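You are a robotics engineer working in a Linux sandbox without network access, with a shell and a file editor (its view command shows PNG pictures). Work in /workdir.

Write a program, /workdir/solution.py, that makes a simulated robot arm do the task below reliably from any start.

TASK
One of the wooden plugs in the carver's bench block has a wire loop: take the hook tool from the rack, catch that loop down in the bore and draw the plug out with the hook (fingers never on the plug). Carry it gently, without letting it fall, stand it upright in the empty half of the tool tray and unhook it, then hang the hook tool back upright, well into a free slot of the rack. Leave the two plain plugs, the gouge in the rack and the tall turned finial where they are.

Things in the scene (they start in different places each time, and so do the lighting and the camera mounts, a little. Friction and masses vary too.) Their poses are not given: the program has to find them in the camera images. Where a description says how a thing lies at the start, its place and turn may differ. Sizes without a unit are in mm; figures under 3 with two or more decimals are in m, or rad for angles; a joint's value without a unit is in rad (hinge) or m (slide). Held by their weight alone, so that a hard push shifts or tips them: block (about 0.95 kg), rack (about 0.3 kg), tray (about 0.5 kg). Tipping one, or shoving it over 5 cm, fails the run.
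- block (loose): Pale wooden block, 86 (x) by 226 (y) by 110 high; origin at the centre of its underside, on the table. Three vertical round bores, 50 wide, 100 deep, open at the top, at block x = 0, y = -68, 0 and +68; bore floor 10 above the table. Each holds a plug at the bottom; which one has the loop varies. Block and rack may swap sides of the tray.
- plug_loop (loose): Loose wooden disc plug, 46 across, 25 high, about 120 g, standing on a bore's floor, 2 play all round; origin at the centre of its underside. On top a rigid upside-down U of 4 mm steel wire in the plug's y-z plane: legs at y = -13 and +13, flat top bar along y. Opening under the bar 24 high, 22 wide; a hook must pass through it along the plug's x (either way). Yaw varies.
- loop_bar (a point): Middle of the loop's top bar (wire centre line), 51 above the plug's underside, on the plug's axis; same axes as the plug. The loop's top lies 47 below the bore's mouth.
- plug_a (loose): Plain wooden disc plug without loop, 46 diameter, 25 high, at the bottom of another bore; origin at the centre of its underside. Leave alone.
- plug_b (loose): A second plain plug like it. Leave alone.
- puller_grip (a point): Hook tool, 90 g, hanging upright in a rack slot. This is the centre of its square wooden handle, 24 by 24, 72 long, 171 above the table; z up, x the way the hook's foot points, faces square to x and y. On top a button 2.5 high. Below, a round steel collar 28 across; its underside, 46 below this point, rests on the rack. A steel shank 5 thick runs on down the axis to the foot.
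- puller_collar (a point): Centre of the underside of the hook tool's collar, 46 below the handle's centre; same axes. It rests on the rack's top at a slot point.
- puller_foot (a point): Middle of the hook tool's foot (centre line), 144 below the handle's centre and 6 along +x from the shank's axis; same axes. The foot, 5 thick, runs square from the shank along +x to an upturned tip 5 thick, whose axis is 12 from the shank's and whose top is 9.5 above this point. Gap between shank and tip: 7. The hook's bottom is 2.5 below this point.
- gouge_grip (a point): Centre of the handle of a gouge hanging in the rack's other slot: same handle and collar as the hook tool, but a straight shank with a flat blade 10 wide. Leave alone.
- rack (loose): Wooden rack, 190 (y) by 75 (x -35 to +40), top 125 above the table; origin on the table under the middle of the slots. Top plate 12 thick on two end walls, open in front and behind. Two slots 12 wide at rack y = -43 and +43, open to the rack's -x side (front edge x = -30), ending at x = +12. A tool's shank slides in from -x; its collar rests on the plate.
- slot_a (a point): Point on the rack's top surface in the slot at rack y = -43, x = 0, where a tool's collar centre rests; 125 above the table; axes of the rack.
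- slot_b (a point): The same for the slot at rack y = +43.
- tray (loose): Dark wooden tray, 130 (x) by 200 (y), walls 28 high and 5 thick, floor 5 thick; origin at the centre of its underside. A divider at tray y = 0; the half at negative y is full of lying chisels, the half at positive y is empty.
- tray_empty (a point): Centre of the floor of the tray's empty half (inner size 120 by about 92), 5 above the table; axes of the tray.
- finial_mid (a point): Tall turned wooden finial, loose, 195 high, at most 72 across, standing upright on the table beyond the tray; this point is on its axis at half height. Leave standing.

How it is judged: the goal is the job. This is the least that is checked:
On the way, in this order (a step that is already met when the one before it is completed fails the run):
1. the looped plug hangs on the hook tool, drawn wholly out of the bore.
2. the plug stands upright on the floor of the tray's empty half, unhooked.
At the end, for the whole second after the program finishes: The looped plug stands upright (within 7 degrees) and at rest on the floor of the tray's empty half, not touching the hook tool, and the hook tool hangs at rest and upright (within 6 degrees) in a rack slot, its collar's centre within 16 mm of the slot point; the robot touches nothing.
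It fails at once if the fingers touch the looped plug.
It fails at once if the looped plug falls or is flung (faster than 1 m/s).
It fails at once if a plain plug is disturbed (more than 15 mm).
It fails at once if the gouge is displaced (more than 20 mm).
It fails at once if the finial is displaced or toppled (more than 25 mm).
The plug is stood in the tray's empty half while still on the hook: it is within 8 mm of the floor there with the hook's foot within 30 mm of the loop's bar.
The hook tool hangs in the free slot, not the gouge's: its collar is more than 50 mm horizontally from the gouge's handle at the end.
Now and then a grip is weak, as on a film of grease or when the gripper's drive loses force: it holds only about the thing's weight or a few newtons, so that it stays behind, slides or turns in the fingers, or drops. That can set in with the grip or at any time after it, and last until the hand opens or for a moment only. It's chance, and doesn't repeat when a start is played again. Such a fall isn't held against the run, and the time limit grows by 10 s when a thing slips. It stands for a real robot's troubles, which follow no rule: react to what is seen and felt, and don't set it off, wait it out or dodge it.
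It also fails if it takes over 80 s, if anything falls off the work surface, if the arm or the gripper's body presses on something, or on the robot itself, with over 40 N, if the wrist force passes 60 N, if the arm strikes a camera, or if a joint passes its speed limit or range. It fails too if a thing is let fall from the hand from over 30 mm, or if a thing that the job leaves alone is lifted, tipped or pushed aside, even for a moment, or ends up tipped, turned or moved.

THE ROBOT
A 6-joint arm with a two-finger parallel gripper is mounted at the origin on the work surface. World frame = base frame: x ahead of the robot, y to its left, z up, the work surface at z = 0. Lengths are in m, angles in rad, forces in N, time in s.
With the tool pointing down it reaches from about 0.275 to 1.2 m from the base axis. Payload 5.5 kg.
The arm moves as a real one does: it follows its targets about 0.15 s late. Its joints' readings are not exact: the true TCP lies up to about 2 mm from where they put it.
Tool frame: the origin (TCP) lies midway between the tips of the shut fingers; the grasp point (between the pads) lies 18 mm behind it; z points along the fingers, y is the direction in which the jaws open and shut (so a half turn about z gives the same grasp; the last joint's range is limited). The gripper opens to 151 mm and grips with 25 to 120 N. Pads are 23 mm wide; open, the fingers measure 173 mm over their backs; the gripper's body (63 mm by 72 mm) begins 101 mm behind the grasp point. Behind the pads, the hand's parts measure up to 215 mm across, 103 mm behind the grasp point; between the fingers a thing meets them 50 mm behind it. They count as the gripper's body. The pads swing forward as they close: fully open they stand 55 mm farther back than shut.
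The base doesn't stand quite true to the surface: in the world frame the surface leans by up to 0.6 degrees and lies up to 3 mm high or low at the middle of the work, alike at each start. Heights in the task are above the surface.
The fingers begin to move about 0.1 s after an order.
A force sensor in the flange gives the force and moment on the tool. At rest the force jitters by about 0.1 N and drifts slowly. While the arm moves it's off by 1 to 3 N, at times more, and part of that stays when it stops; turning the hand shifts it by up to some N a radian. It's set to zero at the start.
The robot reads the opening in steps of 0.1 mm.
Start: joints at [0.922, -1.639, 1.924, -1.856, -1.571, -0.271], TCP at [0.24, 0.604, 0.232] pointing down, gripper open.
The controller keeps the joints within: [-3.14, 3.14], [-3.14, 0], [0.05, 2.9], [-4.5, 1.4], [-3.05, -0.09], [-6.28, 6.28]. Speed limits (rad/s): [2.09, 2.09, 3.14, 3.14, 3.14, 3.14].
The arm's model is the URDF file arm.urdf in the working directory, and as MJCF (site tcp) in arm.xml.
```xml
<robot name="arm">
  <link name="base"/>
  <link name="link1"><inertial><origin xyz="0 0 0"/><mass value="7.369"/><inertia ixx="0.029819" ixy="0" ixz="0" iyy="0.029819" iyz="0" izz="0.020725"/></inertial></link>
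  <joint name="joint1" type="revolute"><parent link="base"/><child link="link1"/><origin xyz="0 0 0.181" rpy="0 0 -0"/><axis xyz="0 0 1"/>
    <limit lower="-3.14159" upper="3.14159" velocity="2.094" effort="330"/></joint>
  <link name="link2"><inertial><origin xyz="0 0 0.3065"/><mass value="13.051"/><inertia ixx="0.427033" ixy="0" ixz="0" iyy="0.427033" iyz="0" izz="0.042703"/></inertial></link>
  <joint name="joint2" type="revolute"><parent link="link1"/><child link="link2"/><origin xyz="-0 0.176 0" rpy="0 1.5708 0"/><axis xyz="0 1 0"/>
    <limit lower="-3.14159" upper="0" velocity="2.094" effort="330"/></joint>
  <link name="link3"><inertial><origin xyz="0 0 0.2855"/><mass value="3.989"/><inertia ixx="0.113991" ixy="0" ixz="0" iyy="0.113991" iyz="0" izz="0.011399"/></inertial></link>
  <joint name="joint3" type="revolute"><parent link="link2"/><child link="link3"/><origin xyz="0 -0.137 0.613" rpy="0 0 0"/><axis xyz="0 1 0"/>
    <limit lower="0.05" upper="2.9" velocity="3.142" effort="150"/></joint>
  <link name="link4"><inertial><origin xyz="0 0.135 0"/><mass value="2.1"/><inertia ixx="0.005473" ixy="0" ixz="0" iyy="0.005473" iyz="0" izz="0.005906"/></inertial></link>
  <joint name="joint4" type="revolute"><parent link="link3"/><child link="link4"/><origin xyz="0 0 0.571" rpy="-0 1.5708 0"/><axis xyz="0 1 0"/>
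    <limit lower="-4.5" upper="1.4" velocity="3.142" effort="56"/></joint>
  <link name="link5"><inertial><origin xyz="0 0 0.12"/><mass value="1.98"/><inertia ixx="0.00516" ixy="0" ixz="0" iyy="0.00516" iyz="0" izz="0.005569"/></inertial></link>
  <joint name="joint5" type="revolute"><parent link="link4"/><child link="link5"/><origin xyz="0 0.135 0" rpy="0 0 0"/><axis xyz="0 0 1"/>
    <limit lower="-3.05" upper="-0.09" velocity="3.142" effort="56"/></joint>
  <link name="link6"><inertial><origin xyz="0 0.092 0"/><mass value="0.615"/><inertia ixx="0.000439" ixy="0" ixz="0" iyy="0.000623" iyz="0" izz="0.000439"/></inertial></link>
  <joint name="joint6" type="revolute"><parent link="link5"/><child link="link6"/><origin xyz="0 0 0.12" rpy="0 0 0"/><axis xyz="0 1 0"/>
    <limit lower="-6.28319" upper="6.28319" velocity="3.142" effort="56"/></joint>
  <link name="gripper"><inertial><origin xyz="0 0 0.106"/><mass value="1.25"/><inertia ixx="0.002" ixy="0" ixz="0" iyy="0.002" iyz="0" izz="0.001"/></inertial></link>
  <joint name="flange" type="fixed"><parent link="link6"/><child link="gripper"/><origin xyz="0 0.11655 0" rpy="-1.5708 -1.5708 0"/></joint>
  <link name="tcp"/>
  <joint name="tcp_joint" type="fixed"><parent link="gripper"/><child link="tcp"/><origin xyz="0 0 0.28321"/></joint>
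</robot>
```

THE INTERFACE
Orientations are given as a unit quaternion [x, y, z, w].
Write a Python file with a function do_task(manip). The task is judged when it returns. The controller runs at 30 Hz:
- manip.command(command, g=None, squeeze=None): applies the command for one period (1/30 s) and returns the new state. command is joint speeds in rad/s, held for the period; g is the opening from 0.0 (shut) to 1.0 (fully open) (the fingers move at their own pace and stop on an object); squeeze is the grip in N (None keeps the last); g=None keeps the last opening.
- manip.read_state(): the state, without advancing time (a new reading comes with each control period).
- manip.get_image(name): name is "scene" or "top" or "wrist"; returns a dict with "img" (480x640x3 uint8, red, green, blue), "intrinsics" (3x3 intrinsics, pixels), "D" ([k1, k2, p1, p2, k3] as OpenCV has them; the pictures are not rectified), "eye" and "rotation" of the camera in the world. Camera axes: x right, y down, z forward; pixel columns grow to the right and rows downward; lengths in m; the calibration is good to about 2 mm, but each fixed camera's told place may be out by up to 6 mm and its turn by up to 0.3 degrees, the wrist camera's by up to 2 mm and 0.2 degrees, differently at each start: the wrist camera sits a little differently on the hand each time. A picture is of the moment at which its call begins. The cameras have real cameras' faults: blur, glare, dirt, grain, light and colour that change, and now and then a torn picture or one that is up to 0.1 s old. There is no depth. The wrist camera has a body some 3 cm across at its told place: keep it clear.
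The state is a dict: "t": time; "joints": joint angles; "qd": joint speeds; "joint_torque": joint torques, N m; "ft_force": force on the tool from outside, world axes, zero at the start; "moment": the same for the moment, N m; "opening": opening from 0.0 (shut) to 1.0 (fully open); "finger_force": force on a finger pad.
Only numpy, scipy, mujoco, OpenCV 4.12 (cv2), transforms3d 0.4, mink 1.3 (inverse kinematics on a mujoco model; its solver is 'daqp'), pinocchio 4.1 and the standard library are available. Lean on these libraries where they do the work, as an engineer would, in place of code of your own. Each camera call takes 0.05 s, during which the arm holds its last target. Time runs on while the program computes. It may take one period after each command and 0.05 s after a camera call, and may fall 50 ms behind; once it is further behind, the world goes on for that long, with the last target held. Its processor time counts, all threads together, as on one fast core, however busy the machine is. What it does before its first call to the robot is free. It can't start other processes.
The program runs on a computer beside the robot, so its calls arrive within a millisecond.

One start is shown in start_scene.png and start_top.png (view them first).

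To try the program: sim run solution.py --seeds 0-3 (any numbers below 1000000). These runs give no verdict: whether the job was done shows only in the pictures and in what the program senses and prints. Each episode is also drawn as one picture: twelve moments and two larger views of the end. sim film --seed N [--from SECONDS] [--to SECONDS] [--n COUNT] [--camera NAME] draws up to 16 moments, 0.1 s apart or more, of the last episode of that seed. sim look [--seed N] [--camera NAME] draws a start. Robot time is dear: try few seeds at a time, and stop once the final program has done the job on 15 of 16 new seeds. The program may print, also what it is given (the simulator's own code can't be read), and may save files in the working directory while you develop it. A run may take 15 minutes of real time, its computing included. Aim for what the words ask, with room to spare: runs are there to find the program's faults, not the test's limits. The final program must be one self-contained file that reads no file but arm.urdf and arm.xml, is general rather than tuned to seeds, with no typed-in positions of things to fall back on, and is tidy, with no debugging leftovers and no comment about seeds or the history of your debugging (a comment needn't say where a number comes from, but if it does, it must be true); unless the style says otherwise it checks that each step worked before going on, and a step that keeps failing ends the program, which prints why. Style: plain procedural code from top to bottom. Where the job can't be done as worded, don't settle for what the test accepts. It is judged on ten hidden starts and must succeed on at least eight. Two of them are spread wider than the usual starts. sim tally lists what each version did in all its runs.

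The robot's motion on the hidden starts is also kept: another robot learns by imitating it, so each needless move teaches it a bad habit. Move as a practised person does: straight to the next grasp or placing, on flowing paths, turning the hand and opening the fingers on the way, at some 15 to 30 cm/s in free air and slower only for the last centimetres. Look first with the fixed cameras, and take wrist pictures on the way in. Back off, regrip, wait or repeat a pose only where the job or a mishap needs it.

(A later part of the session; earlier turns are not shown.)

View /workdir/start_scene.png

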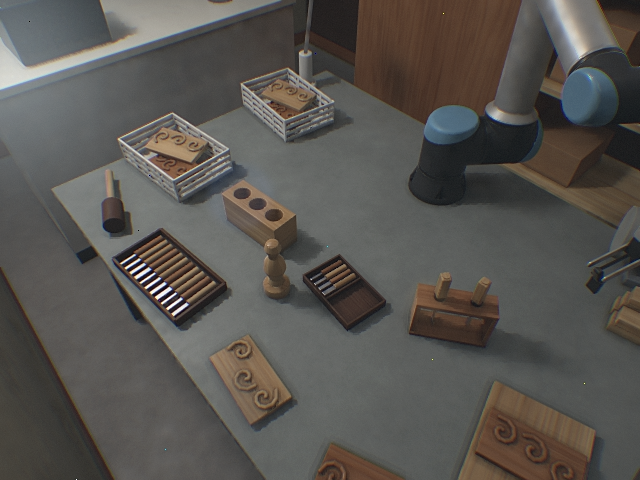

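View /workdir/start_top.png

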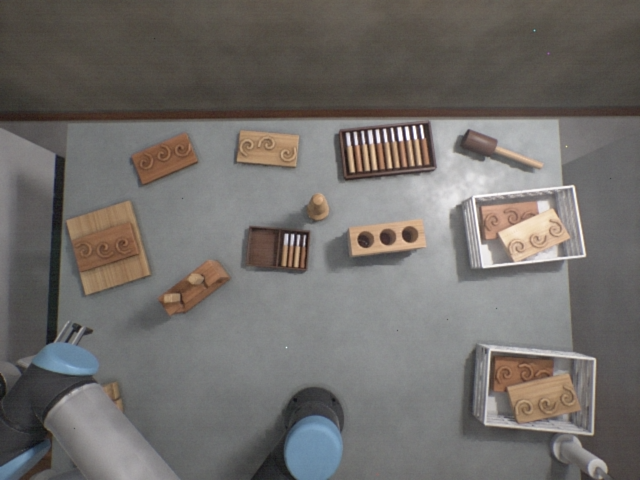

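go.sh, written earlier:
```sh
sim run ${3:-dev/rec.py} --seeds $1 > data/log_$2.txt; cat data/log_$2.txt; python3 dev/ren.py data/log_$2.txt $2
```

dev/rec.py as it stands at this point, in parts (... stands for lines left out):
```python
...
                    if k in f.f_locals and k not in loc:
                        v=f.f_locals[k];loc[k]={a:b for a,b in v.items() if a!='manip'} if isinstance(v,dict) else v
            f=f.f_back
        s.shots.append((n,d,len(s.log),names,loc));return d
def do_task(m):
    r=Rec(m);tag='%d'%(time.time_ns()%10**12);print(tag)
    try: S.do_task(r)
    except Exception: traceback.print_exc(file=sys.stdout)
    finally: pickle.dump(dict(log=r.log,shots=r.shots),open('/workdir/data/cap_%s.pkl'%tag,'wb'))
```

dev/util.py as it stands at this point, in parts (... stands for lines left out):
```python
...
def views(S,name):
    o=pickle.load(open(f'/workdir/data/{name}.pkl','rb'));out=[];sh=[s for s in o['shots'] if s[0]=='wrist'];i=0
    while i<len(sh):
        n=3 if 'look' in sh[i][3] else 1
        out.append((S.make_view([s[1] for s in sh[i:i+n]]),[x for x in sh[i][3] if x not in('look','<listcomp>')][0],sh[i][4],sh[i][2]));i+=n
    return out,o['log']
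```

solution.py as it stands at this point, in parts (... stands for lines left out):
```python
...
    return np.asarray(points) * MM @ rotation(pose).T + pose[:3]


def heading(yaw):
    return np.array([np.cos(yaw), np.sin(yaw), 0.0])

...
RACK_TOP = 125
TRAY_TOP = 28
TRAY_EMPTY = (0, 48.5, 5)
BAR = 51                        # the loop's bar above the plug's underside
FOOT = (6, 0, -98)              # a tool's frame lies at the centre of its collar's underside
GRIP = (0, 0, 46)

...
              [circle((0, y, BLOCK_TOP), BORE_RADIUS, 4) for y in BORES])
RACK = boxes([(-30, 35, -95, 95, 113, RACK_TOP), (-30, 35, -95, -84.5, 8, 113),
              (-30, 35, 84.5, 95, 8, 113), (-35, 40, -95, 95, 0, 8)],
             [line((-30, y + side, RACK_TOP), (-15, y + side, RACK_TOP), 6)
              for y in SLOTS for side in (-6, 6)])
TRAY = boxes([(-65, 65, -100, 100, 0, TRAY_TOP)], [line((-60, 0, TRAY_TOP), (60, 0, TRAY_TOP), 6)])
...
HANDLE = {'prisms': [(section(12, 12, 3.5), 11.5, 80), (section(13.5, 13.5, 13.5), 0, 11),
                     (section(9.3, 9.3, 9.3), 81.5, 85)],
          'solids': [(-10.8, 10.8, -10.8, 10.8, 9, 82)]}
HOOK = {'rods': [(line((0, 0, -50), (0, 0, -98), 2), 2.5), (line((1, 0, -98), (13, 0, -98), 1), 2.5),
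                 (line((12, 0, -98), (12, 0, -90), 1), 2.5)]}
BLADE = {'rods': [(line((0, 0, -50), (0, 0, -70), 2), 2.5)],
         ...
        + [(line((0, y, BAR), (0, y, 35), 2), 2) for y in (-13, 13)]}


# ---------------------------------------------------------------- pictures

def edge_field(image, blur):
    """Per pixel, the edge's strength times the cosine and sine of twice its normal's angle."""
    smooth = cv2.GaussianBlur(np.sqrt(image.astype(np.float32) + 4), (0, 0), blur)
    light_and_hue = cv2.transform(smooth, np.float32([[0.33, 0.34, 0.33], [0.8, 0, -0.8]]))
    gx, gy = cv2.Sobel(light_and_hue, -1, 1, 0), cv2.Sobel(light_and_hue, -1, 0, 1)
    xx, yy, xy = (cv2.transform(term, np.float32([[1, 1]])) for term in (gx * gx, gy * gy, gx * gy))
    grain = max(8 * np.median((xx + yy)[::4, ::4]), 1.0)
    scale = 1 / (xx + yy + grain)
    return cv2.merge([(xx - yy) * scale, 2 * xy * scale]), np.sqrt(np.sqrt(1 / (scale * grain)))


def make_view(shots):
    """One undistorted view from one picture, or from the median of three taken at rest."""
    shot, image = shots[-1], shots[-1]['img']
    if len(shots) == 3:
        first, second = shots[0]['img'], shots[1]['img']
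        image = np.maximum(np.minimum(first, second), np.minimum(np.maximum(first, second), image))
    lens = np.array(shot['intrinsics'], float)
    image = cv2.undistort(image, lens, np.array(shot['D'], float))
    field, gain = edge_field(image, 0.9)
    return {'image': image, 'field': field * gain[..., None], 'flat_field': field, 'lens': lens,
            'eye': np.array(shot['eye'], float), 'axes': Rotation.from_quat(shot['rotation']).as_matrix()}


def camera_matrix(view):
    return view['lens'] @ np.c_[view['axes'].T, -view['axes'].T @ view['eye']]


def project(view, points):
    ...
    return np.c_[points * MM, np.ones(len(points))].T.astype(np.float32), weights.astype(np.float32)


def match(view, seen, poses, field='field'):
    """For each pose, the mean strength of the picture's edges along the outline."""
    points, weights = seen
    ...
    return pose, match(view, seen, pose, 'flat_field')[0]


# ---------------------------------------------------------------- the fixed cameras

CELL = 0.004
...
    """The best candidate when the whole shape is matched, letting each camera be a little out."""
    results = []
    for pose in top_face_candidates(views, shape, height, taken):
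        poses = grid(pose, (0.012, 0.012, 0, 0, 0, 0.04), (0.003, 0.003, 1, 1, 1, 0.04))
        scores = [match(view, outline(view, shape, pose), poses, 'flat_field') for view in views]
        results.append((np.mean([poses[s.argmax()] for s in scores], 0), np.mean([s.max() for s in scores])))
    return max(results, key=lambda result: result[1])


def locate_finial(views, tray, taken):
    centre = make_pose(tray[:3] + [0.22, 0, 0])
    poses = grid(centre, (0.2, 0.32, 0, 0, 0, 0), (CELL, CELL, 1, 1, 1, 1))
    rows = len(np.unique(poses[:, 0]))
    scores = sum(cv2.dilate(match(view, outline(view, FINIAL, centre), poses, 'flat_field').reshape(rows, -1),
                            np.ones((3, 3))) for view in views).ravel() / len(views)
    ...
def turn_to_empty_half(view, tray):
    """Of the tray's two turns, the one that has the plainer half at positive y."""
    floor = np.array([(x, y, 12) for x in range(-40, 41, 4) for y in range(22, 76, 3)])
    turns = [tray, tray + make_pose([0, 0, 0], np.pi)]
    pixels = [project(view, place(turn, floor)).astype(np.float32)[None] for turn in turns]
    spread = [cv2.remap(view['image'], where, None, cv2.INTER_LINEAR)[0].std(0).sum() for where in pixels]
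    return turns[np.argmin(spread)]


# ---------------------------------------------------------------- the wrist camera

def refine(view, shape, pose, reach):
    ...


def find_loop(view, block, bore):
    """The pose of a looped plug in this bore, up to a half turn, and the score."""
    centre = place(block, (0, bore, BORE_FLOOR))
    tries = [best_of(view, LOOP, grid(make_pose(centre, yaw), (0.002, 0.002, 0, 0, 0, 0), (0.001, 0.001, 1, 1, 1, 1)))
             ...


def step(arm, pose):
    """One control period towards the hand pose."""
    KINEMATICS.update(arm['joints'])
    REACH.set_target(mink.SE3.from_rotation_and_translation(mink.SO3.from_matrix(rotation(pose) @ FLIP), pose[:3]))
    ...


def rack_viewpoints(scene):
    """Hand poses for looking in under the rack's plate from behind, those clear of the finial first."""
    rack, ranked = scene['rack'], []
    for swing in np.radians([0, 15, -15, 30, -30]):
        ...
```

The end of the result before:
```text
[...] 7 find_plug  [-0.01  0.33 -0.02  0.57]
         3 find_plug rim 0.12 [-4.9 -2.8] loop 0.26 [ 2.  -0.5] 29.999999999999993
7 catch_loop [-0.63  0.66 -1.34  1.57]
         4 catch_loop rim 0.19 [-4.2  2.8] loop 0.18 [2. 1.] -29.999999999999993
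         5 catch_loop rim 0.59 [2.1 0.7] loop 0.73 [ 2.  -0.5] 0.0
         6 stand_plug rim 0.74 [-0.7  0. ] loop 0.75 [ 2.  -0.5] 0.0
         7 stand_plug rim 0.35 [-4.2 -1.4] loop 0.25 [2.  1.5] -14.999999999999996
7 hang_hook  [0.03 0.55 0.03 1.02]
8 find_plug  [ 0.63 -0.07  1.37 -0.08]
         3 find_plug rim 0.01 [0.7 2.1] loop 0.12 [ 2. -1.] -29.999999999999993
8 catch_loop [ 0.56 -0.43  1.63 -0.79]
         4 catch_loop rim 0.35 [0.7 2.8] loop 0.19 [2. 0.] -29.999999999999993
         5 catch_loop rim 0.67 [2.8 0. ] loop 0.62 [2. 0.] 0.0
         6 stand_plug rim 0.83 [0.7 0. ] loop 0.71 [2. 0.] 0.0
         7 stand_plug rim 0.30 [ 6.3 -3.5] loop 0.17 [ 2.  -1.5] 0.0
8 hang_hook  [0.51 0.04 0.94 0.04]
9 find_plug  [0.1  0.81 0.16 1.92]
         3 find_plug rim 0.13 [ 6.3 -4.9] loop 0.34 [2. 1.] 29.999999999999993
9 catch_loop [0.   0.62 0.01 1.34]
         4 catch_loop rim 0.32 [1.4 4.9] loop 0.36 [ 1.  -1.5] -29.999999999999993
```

```bash
cd /workdir; python3 - <<'E'
s=open('dev/p_vision.py').read()
a=s.index("HOOK = {'rods'");b=s.index("# ---------------------------------------------------------------- pictures")
s=s[:a]+'''SHANK = {'rods': [(line((0, 0, -50), (0, 0, -68), 1), 2.5)]}
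LOWER_SHANK = {'rods': [(line((0, 0, -72), (0, 0, -95), 1), 2.5)]}
BLADE = {'edges': np.vstack([line((0, y, -72), (0, y, -95), 1) for y in (-5, 5)])}
CROOK = {'rods': [(line((3, 0, -98), (13, 0, -98), 1), 2.5), (line((12, 0, -98), (12, 0, -90), 1), 2.5)]}
FOOT_SIDES = [{'edges': line((4, y, -98), (13, y, -98), 0.5)} for y in (-2.5, 2.5)]
HOOK_TOOL = {**HANDLE, 'rods': [(line((0, 0, -45), (0, 0, -98), 2), 2.5)] + CROOK['rods']}
LOOP = {'rods': [(line((0, -13, BAR), (0, 13, BAR), 1), 2)]
        + [(line((0, y, BAR), (0, y, 35), 2), 2) for y in (-13, 13)]}
PLUG_RIM = {'edges': circle((0, 0, PLUG_TOP), 23, 3)}


'''+s[b:]
s=s.replace("""BAR = 51                        # the loop's bar above the plug's underside
""","""PLUG_TOP, BAR = 25, 51          # above the plug's underside
""")
s=s.replace("""line((-30, y + side, RACK_TOP), (-15, y + side, RACK_TOP), 6)""","""line((-30, y + side, RACK_TOP), (12, y + side, RACK_TOP), 6)""")
s=s[:s.index("# ---------------------------------------------------------------- the wrist camera")]
s=s.replace('''def heading(yaw):''','''def shifted(pose, offset=(0, 0, 0), turn=0.0):
    return pose + make_pose(offset, turn)


def heading(yaw):''')
s=s.replace("turns = [tray, tray + make_pose([0, 0, 0], np.pi)]","turns = [tray, shifted(tray, turn=np.pi)]")
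a=s.index("def edge_field");b=s.index("def camera_matrix")
s=s[:a]+'''def edge_field(image, blur):
    """Per pixel, the cosine and sine of twice the edge normal's angle, scaled from 0 for mere grain
    to 1 for a clear edge; and the edge's contrast as a multiple of the grain."""
    smooth = cv2.GaussianBlur(np.sqrt(image.astype(np.float32) + 4), (0, 0), blur)
    light_and_hue = cv2.transform(smooth, np.float32([[0.33, 0.34, 0.33], [0.8, 0, -0.8]]))
    gx, gy = cv2.Sobel(light_and_hue, -1, 1, 0), cv2.Sobel(light_and_hue, -1, 0, 1)
    xx, yy, xy = (cv2.transform(term, np.float32([[1, 1]])) for term in (gx * gx, gy * gy, gx * gy))
    grain = max(8 * np.median((xx + yy)[::4, ::4]), 1.0)
    energy = xx + yy + grain
    return cv2.merge([(xx - yy) / energy, 2 * xy / energy]), np.sqrt(energy / grain)


def make_view(shots):
    """An undistorted view from one picture, or from the median of three, which outvotes a bad one.
    Its 'edges' give scores from 0 to 1; its 'sharp_edges' peak more narrowly, for exact fits."""
    shot, image = shots[-1], shots[-1]['img']
    if len(shots) == 3:
        first, second = shots[0]['img'], shots[1]['img']
        image = np.maximum(np.minimum(first, second), np.minimum(np.maximum(first, second), image))
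    lens = np.array(shot['intrinsics'], float)
    image = cv2.undistort(image, lens, np.array(shot['D'], float))
    edges, contrast = edge_field(image, 0.9)
    return {'image': image, 'edges': edges, 'sharp_edges': edges * np.sqrt(contrast)[..., None], 'lens': lens,
            'eye': np.array(shot['eye'], float), 'axes': Rotation.from_quat(shot['rotation']).as_matrix()}


'''+s[b:]
a=s.index("def match(");b=s.index("# ---------------------------------------------------------------- the fixed cameras")
s=s[:a]+'''def match(view, seen, poses, field='edges'):
    """For each pose, the mean strength of the picture's edges along the outline."""
    points, weights = seen
    poses = np.atleast_2d(poses)
    camera = camera_matrix(view)
    maps = camera[:, :3] @ np.concatenate([rotation(poses), poses[:, :3, None]], 2)
    maps[:, :, 3] += camera[:, 3]
    scores = []
    for first in range(0, len(maps), 64):
        rays = maps[first:first + 64].astype(np.float32) @ points
        values = cv2.remap(view[field], rays[:, 0] / rays[:, 2], rays[:, 1] / rays[:, 2], cv2.INTER_LINEAR)
        scores.append(values.reshape(len(rays), -1) @ weights.ravel())
    return np.concatenate(scores)


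def grid(pose, **spans):
    """Poses round this one; each named coordinate has a (reach, step) in mm or degrees."""
    axes = [np.zeros(1)] * 6
    for name, (reach, step) in spans.items():
        count = round(reach / step)
        axes[COORDINATES.index(name)] = np.arange(-count, count + 1) * step
    return pose + np.stack(np.meshgrid(*axes, indexing='ij'), -1).reshape(-1, 6) * UNITS


def best_of(view, shape, poses):
    """The best of some poses that are turned much alike, and its score."""
    seen = outline(view, shape, poses.mean(0))
    pose = poses[match(view, seen, poses, 'sharp_edges').argmax()]
    return pose, match(view, seen, pose)[0]


def best_turn(view, shape, pose, turns, **spans):
    """The best pose in a grid that is searched at each of the turns (degrees), and its score."""
    return max((best_of(view, shape, grid(shifted(pose, turn=turn * DEG), **spans)) for turn in turns),
               key=lambda result: result[1])


def fit(view, shape, pose, **spans):
    """Search a grid round the pose, then polish the named coordinates. Returns pose and score."""
    pose, _ = best_of(view, shape, grid(pose, **spans))
    seen = outline(view, shape, pose)
    free = np.array([np.diag(UNITS)[COORDINATES.index(name)] * step for name, (_, step) in spans.items()])
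    simplex = np.vstack([np.zeros(len(free)), np.eye(len(free)) / 2])
    result = minimize(lambda x: -match(view, seen, pose + x @ free, 'sharp_edges')[0], simplex[0],
                      method='Nelder-Mead', bounds=[(-2, 2)] * len(free),
                      options={'initial_simplex': simplex, 'xatol': 0.04, 'fatol': 1.0, 'maxfev': 120})
    pose = pose + result.x @ free
    return pose, match(view, seen, pose)[0]


'''+s[b:]
s=s.replace("MM = 1e-3\n","MM, DEG = 1e-3, np.pi / 180\nCOORDINATES, UNITS = ('x', 'y', 'z', 'roll', 'pitch', 'yaw'), np.repeat([MM, DEG], 3)\n")
s=s.replace("grid(pose, (0.012, 0.012, 0, 0, 0, 0.04), (0.003, 0.003, 1, 1, 1, 0.04))","grid(pose, x=(12, 3), y=(12, 3), yaw=(2.5, 2.5))")
s=s.replace("grid(centre, (0.2, 0.32, 0, 0, 0, 0), (CELL, CELL, 1, 1, 1, 1))","grid(centre, x=(200, 4), y=(320, 4))")
s=s.replace(", poses, 'flat_field')",", poses)")
s=s.replace("""def locate_finial(views, tray, taken):
""","""def locate_finial(views, tray, taken):
    \"\"\"The finial, searched for beyond the tray and away from the things already found.\"\"\"
""")
open('dev/p_vision.py','w').write(s)
E
cat > dev/p_job.py <<'E'
# ---------------------------------------------------------------- the wrist camera

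def find_handle(view, rack, slot):
    """The pose of the tool that hangs in the slot, up to a quarter turn, and the score."""
    seat = make_pose(place(rack, (0, slot, RACK_TOP)), rack[5])
    pose, _ = best_turn(view, HANDLE, seat, np.arange(-45, 45, 7.5), x=(7, 1), y=(7, 1))
    return fit(view, HANDLE, pose, x=(0, 1), y=(0, 1), yaw=(0, 4))


def hook_evidence(view, handle):
    """How much better a thin shank than a wide blade fits the tool's lower end."""
    bearing = np.arctan2(*(view['eye'] - handle[:3])[1::-1])
    facing = make_pose(handle[:3], nearest_turn(handle[5], bearing, np.pi / 2))
    across = make_pose(heading(bearing + np.pi / 2) * MM)
    pose, _ = best_of(view, SHANK, facing + np.outer(np.linspace(-3, 3, 25), across))
    poses = pose + np.outer(np.linspace(-0.5, 0.5, 5), across)
    return best_of(view, LOWER_SHANK, poses)[1] - best_of(view, BLADE, poses)[1]


def turn_to_foot(view, handle, rack):
    """The handle's quarter turn that puts x along the hook's foot, or else straight against it:
    from behind the rack these two look alike. Where it is doubtful, the foot lies along the slot."""
    poses = [make_pose(handle[:3], nearest_turn(handle[5] + quarter, rack[5], np.pi)) for quarter in (0, np.pi / 2)]
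    scores = [best_of(view, CROOK, grid(pose, x=(1.5, 0.5), y=(1.5, 0.5)))[1] + 1.5 * np.cos(pose[5] - rack[5])
              for pose in poses]
    return poses[np.argmax(scores)]


def find_loop(view, block, bore):
    """The pose of a looped plug in this bore, up to a half turn, and the score."""
    centre = make_pose(place(block, (0, bore, BORE_FLOOR)))
    pose, _ = best_turn(view, LOOP, centre, np.arange(0, 180, 10), x=(2, 1), y=(2, 1))
    return fit(view, LOOP, pose, x=(0, 0.5), y=(0, 0.5), yaw=(0, 5))


def plug_score(view, pose, reach):
    """How clearly a plug and its loop are seen within the reach (mm) of this pose."""
    pose, rim = best_of(view, PLUG_RIM, grid(pose, x=(reach, 0.8), y=(reach, 0.8)))
    _, loop = best_turn(view, LOOP, pose, np.arange(-40, 41, 10), x=(2.4, 0.8), y=(2.4, 0.8))
    return min(rim, loop)


def foot_score(view, held):
    """How clearly both sides of the hook's foot are seen where this in-hand pose has them."""
    poses = grid(held, x=(3, 0.3))
    return np.minimum(*[match(view, outline(view, side, held), poses) for side in FOOT_SIDES]).max()


def slipped_poses(held, slides, turns):
    """In-hand poses after the tool has slid down (mm) and turned (degrees) between the pads."""
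    slide, turn = (values.ravel() for values in np.meshgrid(slides, turns))
    poses = held + np.outer(turn * DEG, [0, 0, 0, 1, 0, 0])
    pads = PAD_BACK * UP
    from_pads = (held[:3] - pads) @ rotation(held) - np.outer(slide * MM, UP)
    poses[:, :3] = pads + np.einsum('nij,nj->ni', rotation(poses), from_pads)
    return poses


def track_tool(view, held):
    """The tool's present pose in the hand, which is `held` itself if it has not moved, and the score."""
    pose, score = best_of(view, HOOK_TOOL, slipped_poses(held, np.arange(-4, 4.1, 0.5), np.arange(-2, 2.1, 0.25)))
    if score > 0.42 and np.linalg.norm(place(pose, FOOT) - place(held, FOOT)) < 0.003:
        return held, score
    pose, _ = best_of(view, HOOK_TOOL, slipped_poses(held, np.arange(-36, 50, 1.5), np.arange(-35, 36, 1.25)))
    pose, score = best_of(view, HOOK_TOOL, slipped_poses(pose, np.arange(-3, 3.1, 0.5), np.arange(-2, 2.1, 0.25)))
    return (held if np.linalg.norm(place(pose, FOOT) - place(held, FOOT)) < 0.003 else pose), score


# ---------------------------------------------------------------- the arm

PERIOD = 1 / 30
JOINT_SPEEDS = 0.8 * np.array([2.09, 2.09, 3.14, 3.14, 3.14, 3.14])
FREE, CARRY, NEAR, CAREFUL, SLOW = 0.27, 0.2, 0.12, 0.06, 0.035     # m/s
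TURN_RATE, TILT_RATE = 1.5, 0.8                                     # rad/s
BUMP = 10.0                                                         # N
STROKE, AJAR, PAD_BACK = 0.151, 0.048, 0.018                        # m
SQUEEZE, HARD_SQUEEZE = 32.0, 80.0                                  # N
FLIP = np.diag([1.0, -1.0, -1.0])       # between the hand's frame and the model's tool frame
KINEMATICS = mink.Configuration(
    mujoco.MjModel.from_xml_path(os.path.join(os.path.dirname(os.path.abspath(__file__)), 'arm.xml')))
REACH = mink.FrameTask('tcp', 'site', position_cost=1.0, orientation_cost=1.0)


def hand_pose(joints, near_yaw=0.0):
    KINEMATICS.update(joints)
    frame = KINEMATICS.get_transform_frame_to_world('tcp', 'site').as_matrix()
    _, pitch, yaw = Rotation.from_matrix(frame[:3, :3] @ FLIP).as_euler('xyz')
    return make_pose(frame[:3, 3], nearest_turn(yaw, near_yaw), pitch)


def start_arm(manip):
    """What is kept about the arm. 'pose' is the goal of its last move and 'tail' that move's last,
    slowing steps, still to be made; 'held' is the tool's pose in the hand."""
    state = manip.read_state()
    return {'manip': manip, 'state': state, 'joints': np.array(state['joints']), 'pose': hand_pose(state['joints']),
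            'tail': np.zeros((0, 6)), 'usual_force': np.array(state['ft_force']), 'opening': STROKE,
            'squeeze': SQUEEZE, 'held': None}


def step(arm, pose):
    """One control period towards the hand pose."""
    KINEMATICS.update(arm['joints'])
    REACH.set_target(mink.SE3.from_rotation_and_translation(mink.SO3.from_matrix(rotation(pose) @ FLIP), pose[:3]))
    for _ in range(3):
        KINEMATICS.integrate_inplace(mink.solve_ik(KINEMATICS, [REACH], 1.0, 'daqp', 1e-9), 1.0)
    speeds = (KINEMATICS.q - arm['joints']) / PERIOD
    speeds /= max(1.0, np.max(np.abs(speeds) / JOINT_SPEEDS))
    arm['usual_force'] = 0.88 * arm['usual_force'] + 0.12 * arm['state']['ft_force']
    arm['state'] = arm['manip'].command(speeds, arm['opening'] / STROKE, arm['squeeze'])
    arm['joints'] = arm['joints'] + speeds * PERIOD


def finger_gap(arm):
    return arm['state']['opening'] * STROKE


def follow(arm, path):
    """Step through the poses. On a bump, stop where the arm is and return False."""
    for pose in path:
        step(arm, pose)
        if arm['held'] is not None and finger_gap(arm) < 0.015:
            raise JobFailed('the hook tool has dropped out of the hand')
        if np.linalg.norm(arm['state']['ft_force'] - arm['usual_force']) > BUMP:
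            arm['pose'], arm['tail'] = hand_pose(arm['state']['joints'], pose[5]), np.zeros((0, 6))
            step(arm, arm['pose'])
            arm['usual_force'] = arm['state']['ft_force']
            return False
    return True


def move(arm, legs, ramp=0.3):
    """Pass through the legs, each (pose, speed), rounding the start and the corners over `ramp`
    seconds. The slowing at the end is left to blend into the next move, or for `settle`."""
    poses, times = [arm['pose']], [0.0]
    for pose, speed in legs:
        change = np.abs(pose - poses[-1])
        times.append(times[-1] + max(np.linalg.norm(change[:3]) / speed, change[4] / TILT_RATE,
                                     change[5] / TURN_RATE, 1e-6))
        poses.append(pose)
    window = np.hanning(round(ramp / PERIOD) + 1)[1:-1]
    count = int(np.ceil(times[-1] / PERIOD))
    ticks = np.arange(2 - len(window), count + max(len(window), len(arm['tail'])) + 1) * PERIOD
    path = np.column_stack([np.convolve(np.interp(ticks, times, column), window / window.sum(), 'valid')
                            for column in np.transpose(poses)])
    path[:len(arm['tail'])] += arm['tail'] - arm['pose']
    arm['pose'], arm['tail'] = poses[-1], path[count:]
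    return follow(arm, path[:count])


def travel(arm, legs, ramp=0.4):
    """A move through free air."""
    if not move(arm, legs, ramp):
        raise JobFailed('the hand bumped into something where the way should be free')


def settle(arm):
    """Finish the last move and let the arm catch up with its target. False on a bump."""
    tail, arm['tail'] = arm['tail'], np.zeros((0, 6))
    clear = follow(arm, tail)
    for _ in range(15):
        if np.abs(arm['state']['joints'] - arm['joints']).max() < 0.0012:
            break
        clear &= follow(arm, [arm['pose']])
    return clear


def open_fingers(arm, gap):
    arm['opening'], arm['held'] = gap, None
    for _ in range(20):
        step(arm, arm['pose'])
        if finger_gap(arm) > 0.6 * gap + 0.4 * 0.024:
            break


def close_fingers(arm):
    """Close on the handle. True if the fingers have stopped on its flats with their full force."""
    arm['opening'] = 0.0
    for _ in range(24):
        step(arm, arm['pose'])
        if arm['state']['finger_force'] > 0.7 * arm['squeeze'] and 0.02 < finger_gap(arm) < 0.026:
            step(arm, arm['pose'])
            return True
    return False


def glance(arm, count=1):
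    """A wrist view without stopping."""
    return make_view([arm['manip'].get_image('wrist') for _ in range(count)])


def look(arm):
    """A wrist view at rest."""
    settle(arm)
    return glance(arm, 3)


def in_hand(arm, view):
    """The same view, with the camera placed in the hand's frame."""
    return {**view, **arm['mount']}


def tool_slipped(arm, view):
    """Whether the tool has moved in the fingers. If the view suggests so, further pictures decide,
    and the tool's pose in the hand is brought up to date."""
    held, score = track_tool(in_hand(arm, view), arm['held'])
    if held is not arm['held'] or score < 0.35:
        held, score = track_tool(in_hand(arm, glance(arm, 3)), arm['held'])
    if score < 0.25:
        raise JobFailed('the hook tool is not to be seen in the hand')
    if held is arm['held']:
        return False
    print('The tool has slipped: its foot moved %.0f mm.'
          % (np.linalg.norm(place(held, FOOT) - place(arm['held'], FOOT)) / MM))
    arm['held'] = held
    return True


def tool_yaw(arm):
    return arm['pose'][5] + arm['held'][5]


def hand_at(held, point, target, yaw):
    """The hand pose that holds the tool upright at this yaw, with its `point` at the target."""
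    pose = make_pose([0, 0, 0], yaw - held[5], -held[3] * np.sin(held[5]))
    return shifted(pose, target - rotation(pose) @ place(held, point))


EXTENTS = {'block': (43, 113, BLOCK_TOP), 'rack': (35, 95, RACK_TOP), 'tray': (65, 100, TRAY_TOP),
           'finial': (36, 36, 195), 'gouge': (14, 14, 85), 'plug': (15, 15, BAR)}
HEADROOM = 0.022


def route(arm, scene, goal, speed, laden=False):
    """Legs to the goal, straight as seen from above and drawn taut over whatever is in the way."""
    start = arm['pose']
    share = np.linspace(0, 1, 61)
    track = start[:3] + share[:, None] * (goal[:3] - start[:3])
    hang = np.linalg.norm(place(arm['held'], FOOT))
    load = (0.038, hang + HANG * MM) if laden else (0.028, hang)
    needed = track[:, 2].copy()
    for name in EXTENTS.keys() & scene.keys():
        half_size, top = np.array(EXTENTS[name][:2]) * MM, scene[name][2] + EXTENTS[name][2] * MM
        local = np.abs((track - scene[name][:3]) @ rotation(scene[name]))[:, :2]
        gap = np.linalg.norm(np.maximum(local - half_size, 0), axis=1)
        for radius, below in (load, (0.065, 0.0)):
            needed = np.maximum(needed, (gap < radius) * (top + HEADROOM + below))
    corners, at = [(0.0, start[2]), (0.0, needed[0])], 0
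    while at < len(share) - 1:
        slopes = (needed[at + 1:] - needed[at]) / (share[at + 1:] - share[at])
        at += 1 + np.flatnonzero(slopes > slopes.max() - 1e-6)[-1]
        corners.append((share[at], needed[at]))
    points = np.array([[*(start + s * (goal - start))[:2], z] for s, z in corners + [(1.0, goal[2])]])
    run = np.cumsum(np.linalg.norm(np.diff(points, axis=0), axis=1) + 1e-9)
    return [(np.r_[point, (start + s * (goal - start))[3:]], speed) for point, s in zip(points[1:], run / run[-1])]


# ---------------------------------------------------------------- the job

TRIES = 3
HANG, THREAD, REST = 46.5, 33.5, 28     # the foot above the plug's underside: lifting it, passing
                                        # through the loop, lying on the plug
SLOT_FRONT = (-70, 45)                  # the collar's rack x and height above the plate, out of the slot


def survey(arm):
    """The block, tray, rack and finial, roughly, from the fixed cameras."""
    for _ in range(TRIES):
        views = [make_view([arm['manip'].get_image(name) for _ in range(3)]) for name in ('top', 'scene')]
        block, block_score = locate(views, BLOCK, BLOCK_TOP, [])
        tray, tray_score = locate(views, TRAY, TRAY_TOP, [block])
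        rack, rack_score = locate(views, RACK, RACK_TOP, [block, tray])
        finial, finial_score = locate_finial(views, tray, [block, tray, rack])
        if min(block_score, tray_score, rack_score) > 0.4 and finial_score > 0.2:
            return {'block': block, 'tray': turn_to_empty_half(views[0], tray), 'rack': rack, 'finial': finial}
    raise JobFailed('the block, tray, rack and finial are not all to be seen by the fixed cameras')


def rack_viewpoints(scene):
    """Hand poses for looking in under the rack's plate from behind, those clear of the finial first."""
    rack, ranked = scene['rack'], []
    for swing in np.radians([0, 15, -15, 30, -30]):
        way = heading(rack[5] + swing)
        eye = rack[:3] + 0.3 * way + 0.32 * UP
        sight = np.vstack([np.linspace(place(rack, (0, y, 25)), eye, 40)[:25] for y in SLOTS])
        clear = np.linalg.norm(sight[:, :2] - scene['finial'][:2], axis=1).min()
        ranked.append((min(clear, 0.045), make_pose(rack[:3] + 0.085 * way + 0.215 * UP, rack[5] + swing, 0.75)))
    return [pose for _, pose in sorted(ranked, key=lambda entry: -entry[0])]


def find_hook(arm, scene):
    """Look under the rack's plate to tell the hook tool from the gouge."""
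    for pose in rack_viewpoints(scene)[:TRIES]:
        travel(arm, [(pose, FREE)], 0.6)
        view = look(arm)
        hand = hand_pose(arm['state']['joints'])
        arm['mount'] = {'eye': (view['eye'] - hand[:3]) @ rotation(hand), 'axes': rotation(hand).T @ view['axes']}
        rack, rack_score = fit(view, RACK, scene['rack'], x=(18, 2), y=(18, 2), z=(0, 3), yaw=(4, 2))
        handles, scores = zip(*[find_handle(view, rack, slot) for slot in SLOTS])
        evidence = [hook_evidence(view, handle) for handle in handles]
        which = np.argmax(evidence)
        if min(rack_score, scores[which]) > 0.4 and evidence[which] > max(0.1, evidence[1 - which] + 0.3):
            scene.update(rack=rack, slot=SLOTS[which], gouge=handles[1 - which],
                         hook=turn_to_foot(view, handles[which], rack))
            return
    raise JobFailed('the hook tool cannot be told from the gouge')


def refit_rack(scene, view):
    """Place the rack as it is seen from where the hand is now. Its height stays the one at which
    the tool was grasped, so that the collar is put back just where it lay."""
    rack, score = fit(view, RACK, scene['rack'], x=(7, 1), y=(7, 1), yaw=(0, 0.5))
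    if score > 0.25:
        scene['rack'] = rack


def levelled(scene, pose):
    """The surface is nearly level, so half of a thing's height above the rack is taken for error."""
    return shifted(pose, (scene['rack'][2] - pose[2]) / 2 * UP)


def collar_at(arm, scene, x, rise):
    """The hand pose with the collar at this rack x and height above the plate, in line with the slot."""
    target = place(scene['rack'], (x, scene['slot'], RACK_TOP + rise))
    return hand_at(arm['held'], (0, 0, 0), target, nearest_turn(scene['hook'][5], scene['rack_yaw'] + arm['held'][5]))


def take_hook(arm, scene):
    """Grasp the handle with the foot pointing along the jaws' travel, and slide the tool out."""
    approach = True
    for _ in range(TRIES + 1):
        hook = scene['hook']
        scene['rack_yaw'] = nearest_turn(hook[5] + np.pi / 2, arm['pose'][5], np.pi)
        grasp = make_pose(place(hook, GRIP) - PAD_BACK * UP, scene['rack_yaw'])
        arm['opening'] = AJAR
        legs = [(shifted(grasp, 0.085 * UP), FREE), (shifted(grasp, 0.015 * UP), 0.15)] if approach else []
        travel(arm, legs + [(grasp, CAREFUL)])
        settle(arm)
        gripped = close_fingers(arm)
        view = glance(arm, 3)
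        held = make_pose((PAD_BACK - GRIP[2] * MM) * UP, nearest_turn(hook[5] - grasp[5], 0))
        arm['held'], score = fit(in_hand(arm, view), HANDLE, held, x=(8, 1), y=(4, 1))
        refit_rack(scene, view)
        if gripped and score > 0.3:
            line_up = (place(grasp, arm['held'][:3] / MM) - scene['rack'][:3]) @ heading(scene['rack'][5]) / MM
            travel(arm, [(collar_at(arm, scene, line_up, 35), 0.08)], 0.3)
            if not tool_slipped(arm, glance(arm)):
                travel(arm, [(collar_at(arm, scene, *SLOT_FRONT), NEAR)], 0.3)
                return
            tool_slipped(arm, look(arm))
            move(arm, [(collar_at(arm, scene, line_up, 0), CAREFUL)])
            settle(arm)
        print('The grip on the handle does not hold; gripping again.')
        open_fingers(arm, AJAR)
        arm['squeeze'], approach = HARD_SQUEEZE, False
    raise JobFailed('the hook tool cannot be lifted from the rack')


def grip_will_do(arm, view):
    """Take up any slip. False if the tool now sits too low or too askew to work with."""
    if tool_slipped(arm, view):
        arm['squeeze'] = HARD_SQUEEZE
    return arm['held'][2] > PAD_BACK - GRIP[2] * MM - 0.018 and abs(arm['held'][3]) < 10 * DEG


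def find_plug(arm, scene):
    """Look down the bores for the loop, and see which way the foot points. Returns the plug's pose,
    or None if the tool has to be gripped anew."""
    for attempt in range(TRIES):
        yaw = arm['pose'][5] + (np.pi / 4 if attempt else 0)
        above = place(scene['block'], (0, 0, BLOCK_TOP + 27)) - 0.072 * heading(yaw)
        travel(arm, route(arm, scene, hand_at(arm['held'], FOOT, above, yaw + arm['held'][5]), FREE))
        view = look(arm)
        if not grip_will_do(arm, view):
            return None
        ways = [arm['held'], arm['held'] * [1, 1, 1, -1, 1, -1]]
        ahead, behind = (foot_score(in_hand(arm, view), way) for way in ways)
        if behind > max(ahead, 0) + 0.2:
            arm['held'], scene['hook'] = ways[1], shifted(scene['hook'], turn=np.pi)
        block, block_score = fit(view, BLOCK, scene['block'], x=(18, 2), y=(18, 2), z=(0, 3), yaw=(4, 2))
        plugs, scores = zip(*[find_loop(view, block, bore) for bore in BORES])
        second, first = np.argsort(scores)[-2:]
        if block_score > 0.4 and scores[first] > max(0.4, scores[second] + 0.12):
            if max(ahead, behind) > 0.15:
                scene.update(block=block, bore=BORES[first])
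                return plugs[first]
            if attempt:
                print('The foot does not point along the jaws; gripping again, a quarter turn round.')
                scene['quarter_turn'] = True
                return None
    raise JobFailed('no loop is to be seen in the bores')


def regrip_in_bore(arm, foot, yaw):
    """Rest the hook on the plug, which pushes a weakly held tool back up, and open and close."""
    tool_slipped(arm, look(arm))
    proper = arm['held'].copy()
    proper[:3] += (PAD_BACK - GRIP[2] * MM - proper[2]) * rotation(proper)[:, 2]
    move(arm, [(hand_at(arm['held'], FOOT, foot, yaw), CAREFUL), (hand_at(proper, FOOT, foot, yaw), SLOW)])
    tool_slipped(arm, look(arm))
    held = arm['held']
    open_fingers(arm, 0.03)
    arm['squeeze'] = HARD_SQUEEZE
    close_fingers(arm)
    arm['held'], score = fit(in_hand(arm, glance(arm, 3)), HOOK_TOOL, held, x=(12, 1), y=(0, 1), roll=(7, 0.5))
    if score < 0.3:
        raise JobFailed('the hook tool was lost in the bore')


def plug_hangs(arm, view):
    pose = np.r_[place(arm['held'], np.subtract(FOOT, HANG * UP)), arm['held'][3:]]
    return plug_score(in_hand(arm, view), pose, 6) > 0.38


def draw_plug(arm, scene, plug):
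    """Lower the hook beside the loop, pass it under the bar and lift. True if the plug has come."""
    yaw = nearest_turn(plug[5], tool_yaw(arm), np.pi)
    gap = (BORE_RADIUS + 2) / 2 * MM        # from the bore's axis to midway between wire and wall
    hover = place(scene['block'], (0, scene['bore'], BLOCK_TOP + 20)) - gap * heading(yaw)
    travel(arm, [(hand_at(arm['held'], FOOT, hover, yaw), 0.15)])
    view = look(arm)
    block, _ = fit(view, BLOCK, scene['block'], x=(6, 2), y=(6, 2), yaw=(0, 1))
    plug, score = find_loop(view, block, scene['bore'])
    if not grip_will_do(arm, view) or score < 0.35:
        return False

    yaw = nearest_turn(plug[5], yaw, np.pi)
    under = levelled(scene, shifted(plug, -BORE_FLOOR * MM * UP))[:3] + BORE_FLOOR * MM * UP
    centre = place(levelled(scene, block), (0, scene['bore'], BORE_FLOOR))
    beside = (under + centre) / 2 - gap * heading(yaw)
    mouth = BLOCK_TOP - BORE_FLOOR

    def foot_at(point, height):
        return hand_at(arm['held'], FOOT, point + height * MM * UP, yaw)

    if move(arm, [(foot_at(beside, mouth + 8), CAREFUL), (foot_at(beside, THREAD + 7), CAREFUL),
                  (foot_at(beside, THREAD), SLOW), (foot_at(under, THREAD), SLOW)]):
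        for _ in range(TRIES):
            if not move(arm, [(foot_at(under, HANG), SLOW), (foot_at(centre, HANG + 20), 0.05)]):
                break
            if tool_slipped(arm, glance(arm)):
                regrip_in_bore(arm, under + REST * MM * UP, yaw)
                continue
            if not move(arm, [(foot_at(centre, HANG + mouth + 24), NEAR)]):
                break
            view = glance(arm)
            grip_will_do(arm, view)
            if plug_hangs(arm, view):
                return True
            view = look(arm)
            return plug_hangs(arm, view) or find_loop(view, block, scene['bore'])[1] < 0.45
        move(arm, [(foot_at(under, THREAD), CAREFUL)])
    print('The hook met resistance in the bore; backing out.')
    clear = foot_at(beside, mouth + 27)
    move(arm, [(np.r_[clear[:2], arm['pose'][2] + 0.002, clear[3:]], SLOW)])
    travel(arm, [(clear, CAREFUL)], 0.3)
    return False


def stand_plug(arm, scene):
    """Carry the plug to the tray, stand it there and unhook it. False if it is not on the hook."""
    yaw = tool_yaw(arm)

    def foot_at(height, back=0):
        floor = place(levelled(scene, scene['tray']), TRAY_EMPTY)
        return hand_at(arm['held'], FOOT, floor + (height * UP - back * heading(yaw)) * MM, yaw)

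    travel(arm, route(arm, scene, foot_at(HANG + 47), CARRY, laden=True), 0.8)
    view = look(arm)
    grip_will_do(arm, view)
    if not (plug_hangs(arm, view) or plug_hangs(arm, look(arm))):
        return False
    tray, score = fit(view, TRAY_WALLS, scene['tray'], x=(18, 2), y=(18, 2), z=(0, 2), yaw=(4, 2))
    if score < 0.3:
        raise JobFailed('the tray is not where it was seen')
    scene['tray'] = tray
    plug = make_pose(place(tray, TRAY_EMPTY), yaw)
    for attempt in range(TRIES):
        depth, back = THREAD - 2 * attempt, 21 + 4 * attempt
        if not move(arm, [(foot_at(HANG + 10), NEAR), (foot_at(depth), SLOW)]):
            travel(arm, [(shifted(arm['pose'], 0.005 * UP), SLOW)], 0.3)
        out = foot_at(BAR + 24, back)
        move(arm, [(np.r_[out[:2], arm['pose'][2], out[3:]], 0.05), (out, 0.08)])
        if plug_score(glance(arm), plug, 8) > 0.38 or plug_score(look(arm), plug, 12) > 0.38:
            scene['plug'] = plug
            return True
        view = look(arm)
        grip_will_do(arm, view)
        if not plug_hangs(arm, view):
            raise JobFailed('the plug is not standing where it was put in the tray')
    raise JobFailed('the plug does not come off the hook')


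def hang_hook(arm, scene):
    """Slide the tool into its slot, let it go, rise clear and see that it hangs there."""
    travel(arm, route(arm, scene, collar_at(arm, scene, *SLOT_FRONT), FREE))
    view = look(arm)
    refit_rack(scene, view)
    if tool_slipped(arm, view):
        arm['squeeze'] = HARD_SQUEEZE
        travel(arm, [(collar_at(arm, scene, *SLOT_FRONT), NEAR)], 0.3)
    travel(arm, [(collar_at(arm, scene, -45, 32), NEAR), (collar_at(arm, scene, 0, 12), 0.08)], 0.3)
    move(arm, [(collar_at(arm, scene, 0, 0.5), SLOW)])
    settle(arm)
    open_fingers(arm, AJAR)
    clear = make_pose(place(scene['rack'], (0, scene['slot'], RACK_TOP + 105)), arm['pose'][5])
    travel(arm, [(clear, 0.18)])
    handle, score = find_handle(look(arm), scene['rack'], scene['slot'])
    if score < 0.35:
        raise JobFailed('the hook tool is not hanging in its slot')
    turn = np.pi / 2 if scene.pop('quarter_turn', False) else 0.0
    scene['hook'] = make_pose(handle[:3], nearest_turn(handle[5], scene['hook'][5], np.pi / 2) + turn)


def do_task(manip):
    arm = start_arm(manip)
    try:
        scene = survey(arm)
        find_hook(arm, scene)
        for _ in range(TRIES + 1):
            if arm['held'] is None:
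                take_hook(arm, scene)
            plug = find_plug(arm, scene)
            if plug is None:
                hang_hook(arm, scene)
            elif draw_plug(arm, scene, plug) and stand_plug(arm, scene):
                hang_hook(arm, scene)
                print('Done: the plug stands in the tray and the hook tool hangs in the rack.')
                return
        raise JobFailed('the plug could not be drawn out and brought to the tray')
    except JobFailed as reason:
        print('Stopped:', reason)
E
cat dev/p_vision.py dev/p_job.py > solution.py
python3 - <<'E'
s=open('/workdir/dev/rec.py').read()
s=s.replace("def do_task(m):","""LOG=[]
def spy(name):
    f=getattr(S,name)
    def g(*a,**k):
        r=f(*a,**k);caller=sys._getframe(1).f_code.co_name
        if name=='fit' and caller in('find_loop','find_handle'): return r
        sc=r[1] if isinstance(r,tuple) else r
        LOG.append('%s:%s=%.2f'%(caller[:9],name[:6],sc));return r
    setattr(S,name,g)
for n in('locate','locate_finial','fit','find_handle','hook_evidence','find_loop','plug_score','foot_score','track_tool'):spy(n)
def do_task(m):""")
s=s.replace("    finally: pickle","    finally: print(' '.join(LOG));pickle")
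s=s.replace("        s.shots.append((n,d,len(s.log),names,loc))","        s.shots.append((n,d,len(s.log),names,loc,sys._getframe(1).f_locals.get('count',3)))")
open('/workdir/dev/rec.py','w').write(s)
s=open('/workdir/dev/util.py').read()
s=s.replace("n=3 if 'look' in sh[i][3] else 1","n=sh[i][5] if len(sh[i])>5 else 3").replace("('look','<listcomp>')","('look','glance','<listcomp>')")
open('/workdir/dev/util.py','w').write(s)
E
bash dev/go.sh 4-7 b
```

```text
seed 4: ran (27.14 s, 1.06 s of it while the program computed)
  peaks (forces smoothed over 0.04 s; joint_speed as a share of its limit): {'wrist_N': 4.97, 'joint_speed': 0.65}
  printed:
    654524326894
    Done: the plug stands in the tray and the hook tool hangs in the rack.
    survey:locate=0.89 survey:locate=0.79 survey:locate=0.67 survey:locate=0.51 find_hook:fit=0.73 find_hook:find_h=0.77 find_hook:find_h=0.71 find_hook:hook_e=-0.65 find_hook:hook_e=0.73 take_hook:fit=0.68 refit_rac:fit=0.52 tool_slip:track_=0.58 tool_slip:track_=0.71 <genexpr>:foot_s=0.58 <genexpr>:foot_s=-0.12 find_plug:fit=0.74 find_plug:find_l=0.15 find_plug:find_l=0.83 find_plug:find_l=0.31 draw_plug:fit=0.67 draw_plug:find_l=0.75 tool_slip:track_=0.62 tool_slip:track_=0.56 tool_slip:track_=0.60 plug_hang:plug_s=0.59 tool_slip:track_=0.63 plug_hang:plug_s=0.55 stand_plu:fit=0.83 stand_plu:plug_s=0.72 refit_rac:fit=0.68 tool_slip:track_=0.68 hang_hook:find_h=0.57
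seed 5: ran (29.04 s, 0.46 s of it while the program computed)
  peaks (forces smoothed over 0.04 s; joint_speed as a share of its limit): {'wrist_N': 4.16, 'joint_speed': 0.45}
  printed:
    654522200976
    Done: the plug stands in the tray and the hook tool hangs in the rack.
    survey:locate=0.83 survey:locate=0.82 survey:locate=0.62 survey:locate=0.49 find_hook:fit=0.70 find_hook:find_h=0.68 find_hook:find_h=0.70 find_hook:hook_e=1.03 find_hook:hook_e=-0.64 take_hook:fit=0.61 refit_rac:fit=0.48 tool_slip:track_=0.54 tool_slip:track_=0.67 <genexpr>:foot_s=0.46 <genexpr>:foot_s=-0.04 find_plug:fit=0.76 find_plug:find_l=0.11 find_plug:find_l=0.13 find_plug:find_l=0.77 draw_plug:fit=0.86 draw_plug:find_l=0.79 tool_slip:track_=0.64 tool_slip:track_=0.56 tool_slip:track_=0.59 plug_hang:plug_s=0.52 tool_slip:track_=0.58 plug_hang:plug_s=0.67 stand_plu:fit=0.82 stand_plu:plug_s=0.84 refit_rac:fit=0.54 tool_slip:track_=0.66 hang_hook:find_h=0.56
seed 6: ran (24.74 s, 0.62 s of it while the program computed)
  peaks (forces smoothed over 0.04 s; joint_speed as a share of its limit): {'wrist_N': 4.77, 'joint_speed': 0.67}
  printed:
    654519596602
    Stopped: no loop is to be seen in the bores
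    survey:locate=0.86 survey:locate=0.76 survey:locate=0.67 survey:locate=0.53 find_hook:fit=0.56 find_hook:find_h=0.60 find_hook:find_h=0.60 find_hook:hook_e=-0.38 find_hook:hook_e=0.71 take_hook:fit=0.54 refit_rac:fit=0.38 tool_slip:track_=0.44 tool_slip:track_=0.52 <genexpr>:foot_s=0.47 <genexpr>:foot_s=0.34 find_plug:fit=0.69 find_plug:find_l=0.15 find_plug:find_l=0.14 find_plug:find_l=0.66 draw_plug:fit=0.76 draw_plug:find_l=0.56 tool_slip:track_=0.60 tool_slip:track_=0.51 tool_slip:track_=0.51 plug_hang:plug_s=0.27 plug_hang:plug_s=0.36 draw_plug:find_l=0.20 tool_slip:track_=0.65 plug_hang:plug_s=0.37 plug_hang:plug_s=0.36 tool_slip:track_=0.54 <genexpr>:foot_s=0.09 <genexpr>:foot_s=-0.12 find_plug:fit=0.85 find_plug:find_l=0.11 find_plug:find_l=0.07 find_plug:find_l=0.03 tool_slip:track_=0.48 <genexpr>:foot_s=0.03 <genexpr>:foot_s=0.02 find_plug:fit=0.68 find_plug:find_l=0.15 find_plug:find_l=0.10 find_plug:find_l=0.06 tool_slip:track_=0.54 <genexpr>:foot_s=0.08 <genexpr>:foot_s=-0.24 find_plug:fit=0.70 find_plug:find_l=0.15 find_plug:find_l=0.07 find_plug:find_l=0.23
seed 7: ran (21.73 s, 0.68 s of it while the program computed)
  peaks (forces smoothed over 0.04 s; joint_speed as a share of its limit): {'wrist_N': 9.0, 'joint_speed': 0.66}
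  printed:
    654519914640
    The tool has slipped: its foot moved 4 mm.
    The grip on the handle does not hold; gripping again.
    The tool has slipped: its foot moved 3 mm.
    The grip on the handle does not hold; gripping again.
    The tool has slipped: its foot moved 3 mm.
    The grip on the handle does not hold; gripping again.
    The tool has slipped: its foot moved 3 mm.
    The grip on the handle does not hold; gripping again.
    Stopped: the hook tool cannot be lifted from the rack
    survey:locate=0.84 survey:locate=0.83 survey:locate=0.66 survey:locate=0.56 find_hook:fit=0.67 find_hook:find_h=0.69 find_hook:find_h=0.72 find_hook:hook_e=0.57 find_hook:hook_e=-0.24 take_hook:fit=0.67 refit_rac:fit=0.47 tool_slip:track_=0.58 tool_slip:track_=0.59 tool_slip:track_=0.60 take_hook:fit=0.65 refit_rac:fit=0.47 tool_slip:track_=0.58 tool_slip:track_=0.58 tool_slip:track_=0.59 take_hook:fit=0.66 refit_rac:fit=0.47 tool_slip:track_=0.60 tool_slip:track_=0.60 tool_slip:track_=0.60 take_hook:fit=0.66 refit_rac:fit=0.47 tool_slip:track_=0.59 tool_slip:track_=0.59 tool_slip:track_=0.60
seed 4 drawn, picture: /workdir/pics/film_36_4.png
seed 5 drawn, picture: /workdir/pics/film_36_5.png
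seed 6 drawn, picture: /workdir/pics/film_36_6.png
seed 7 drawn, picture: /workdir/pics/film_36_7.png
4 run
```

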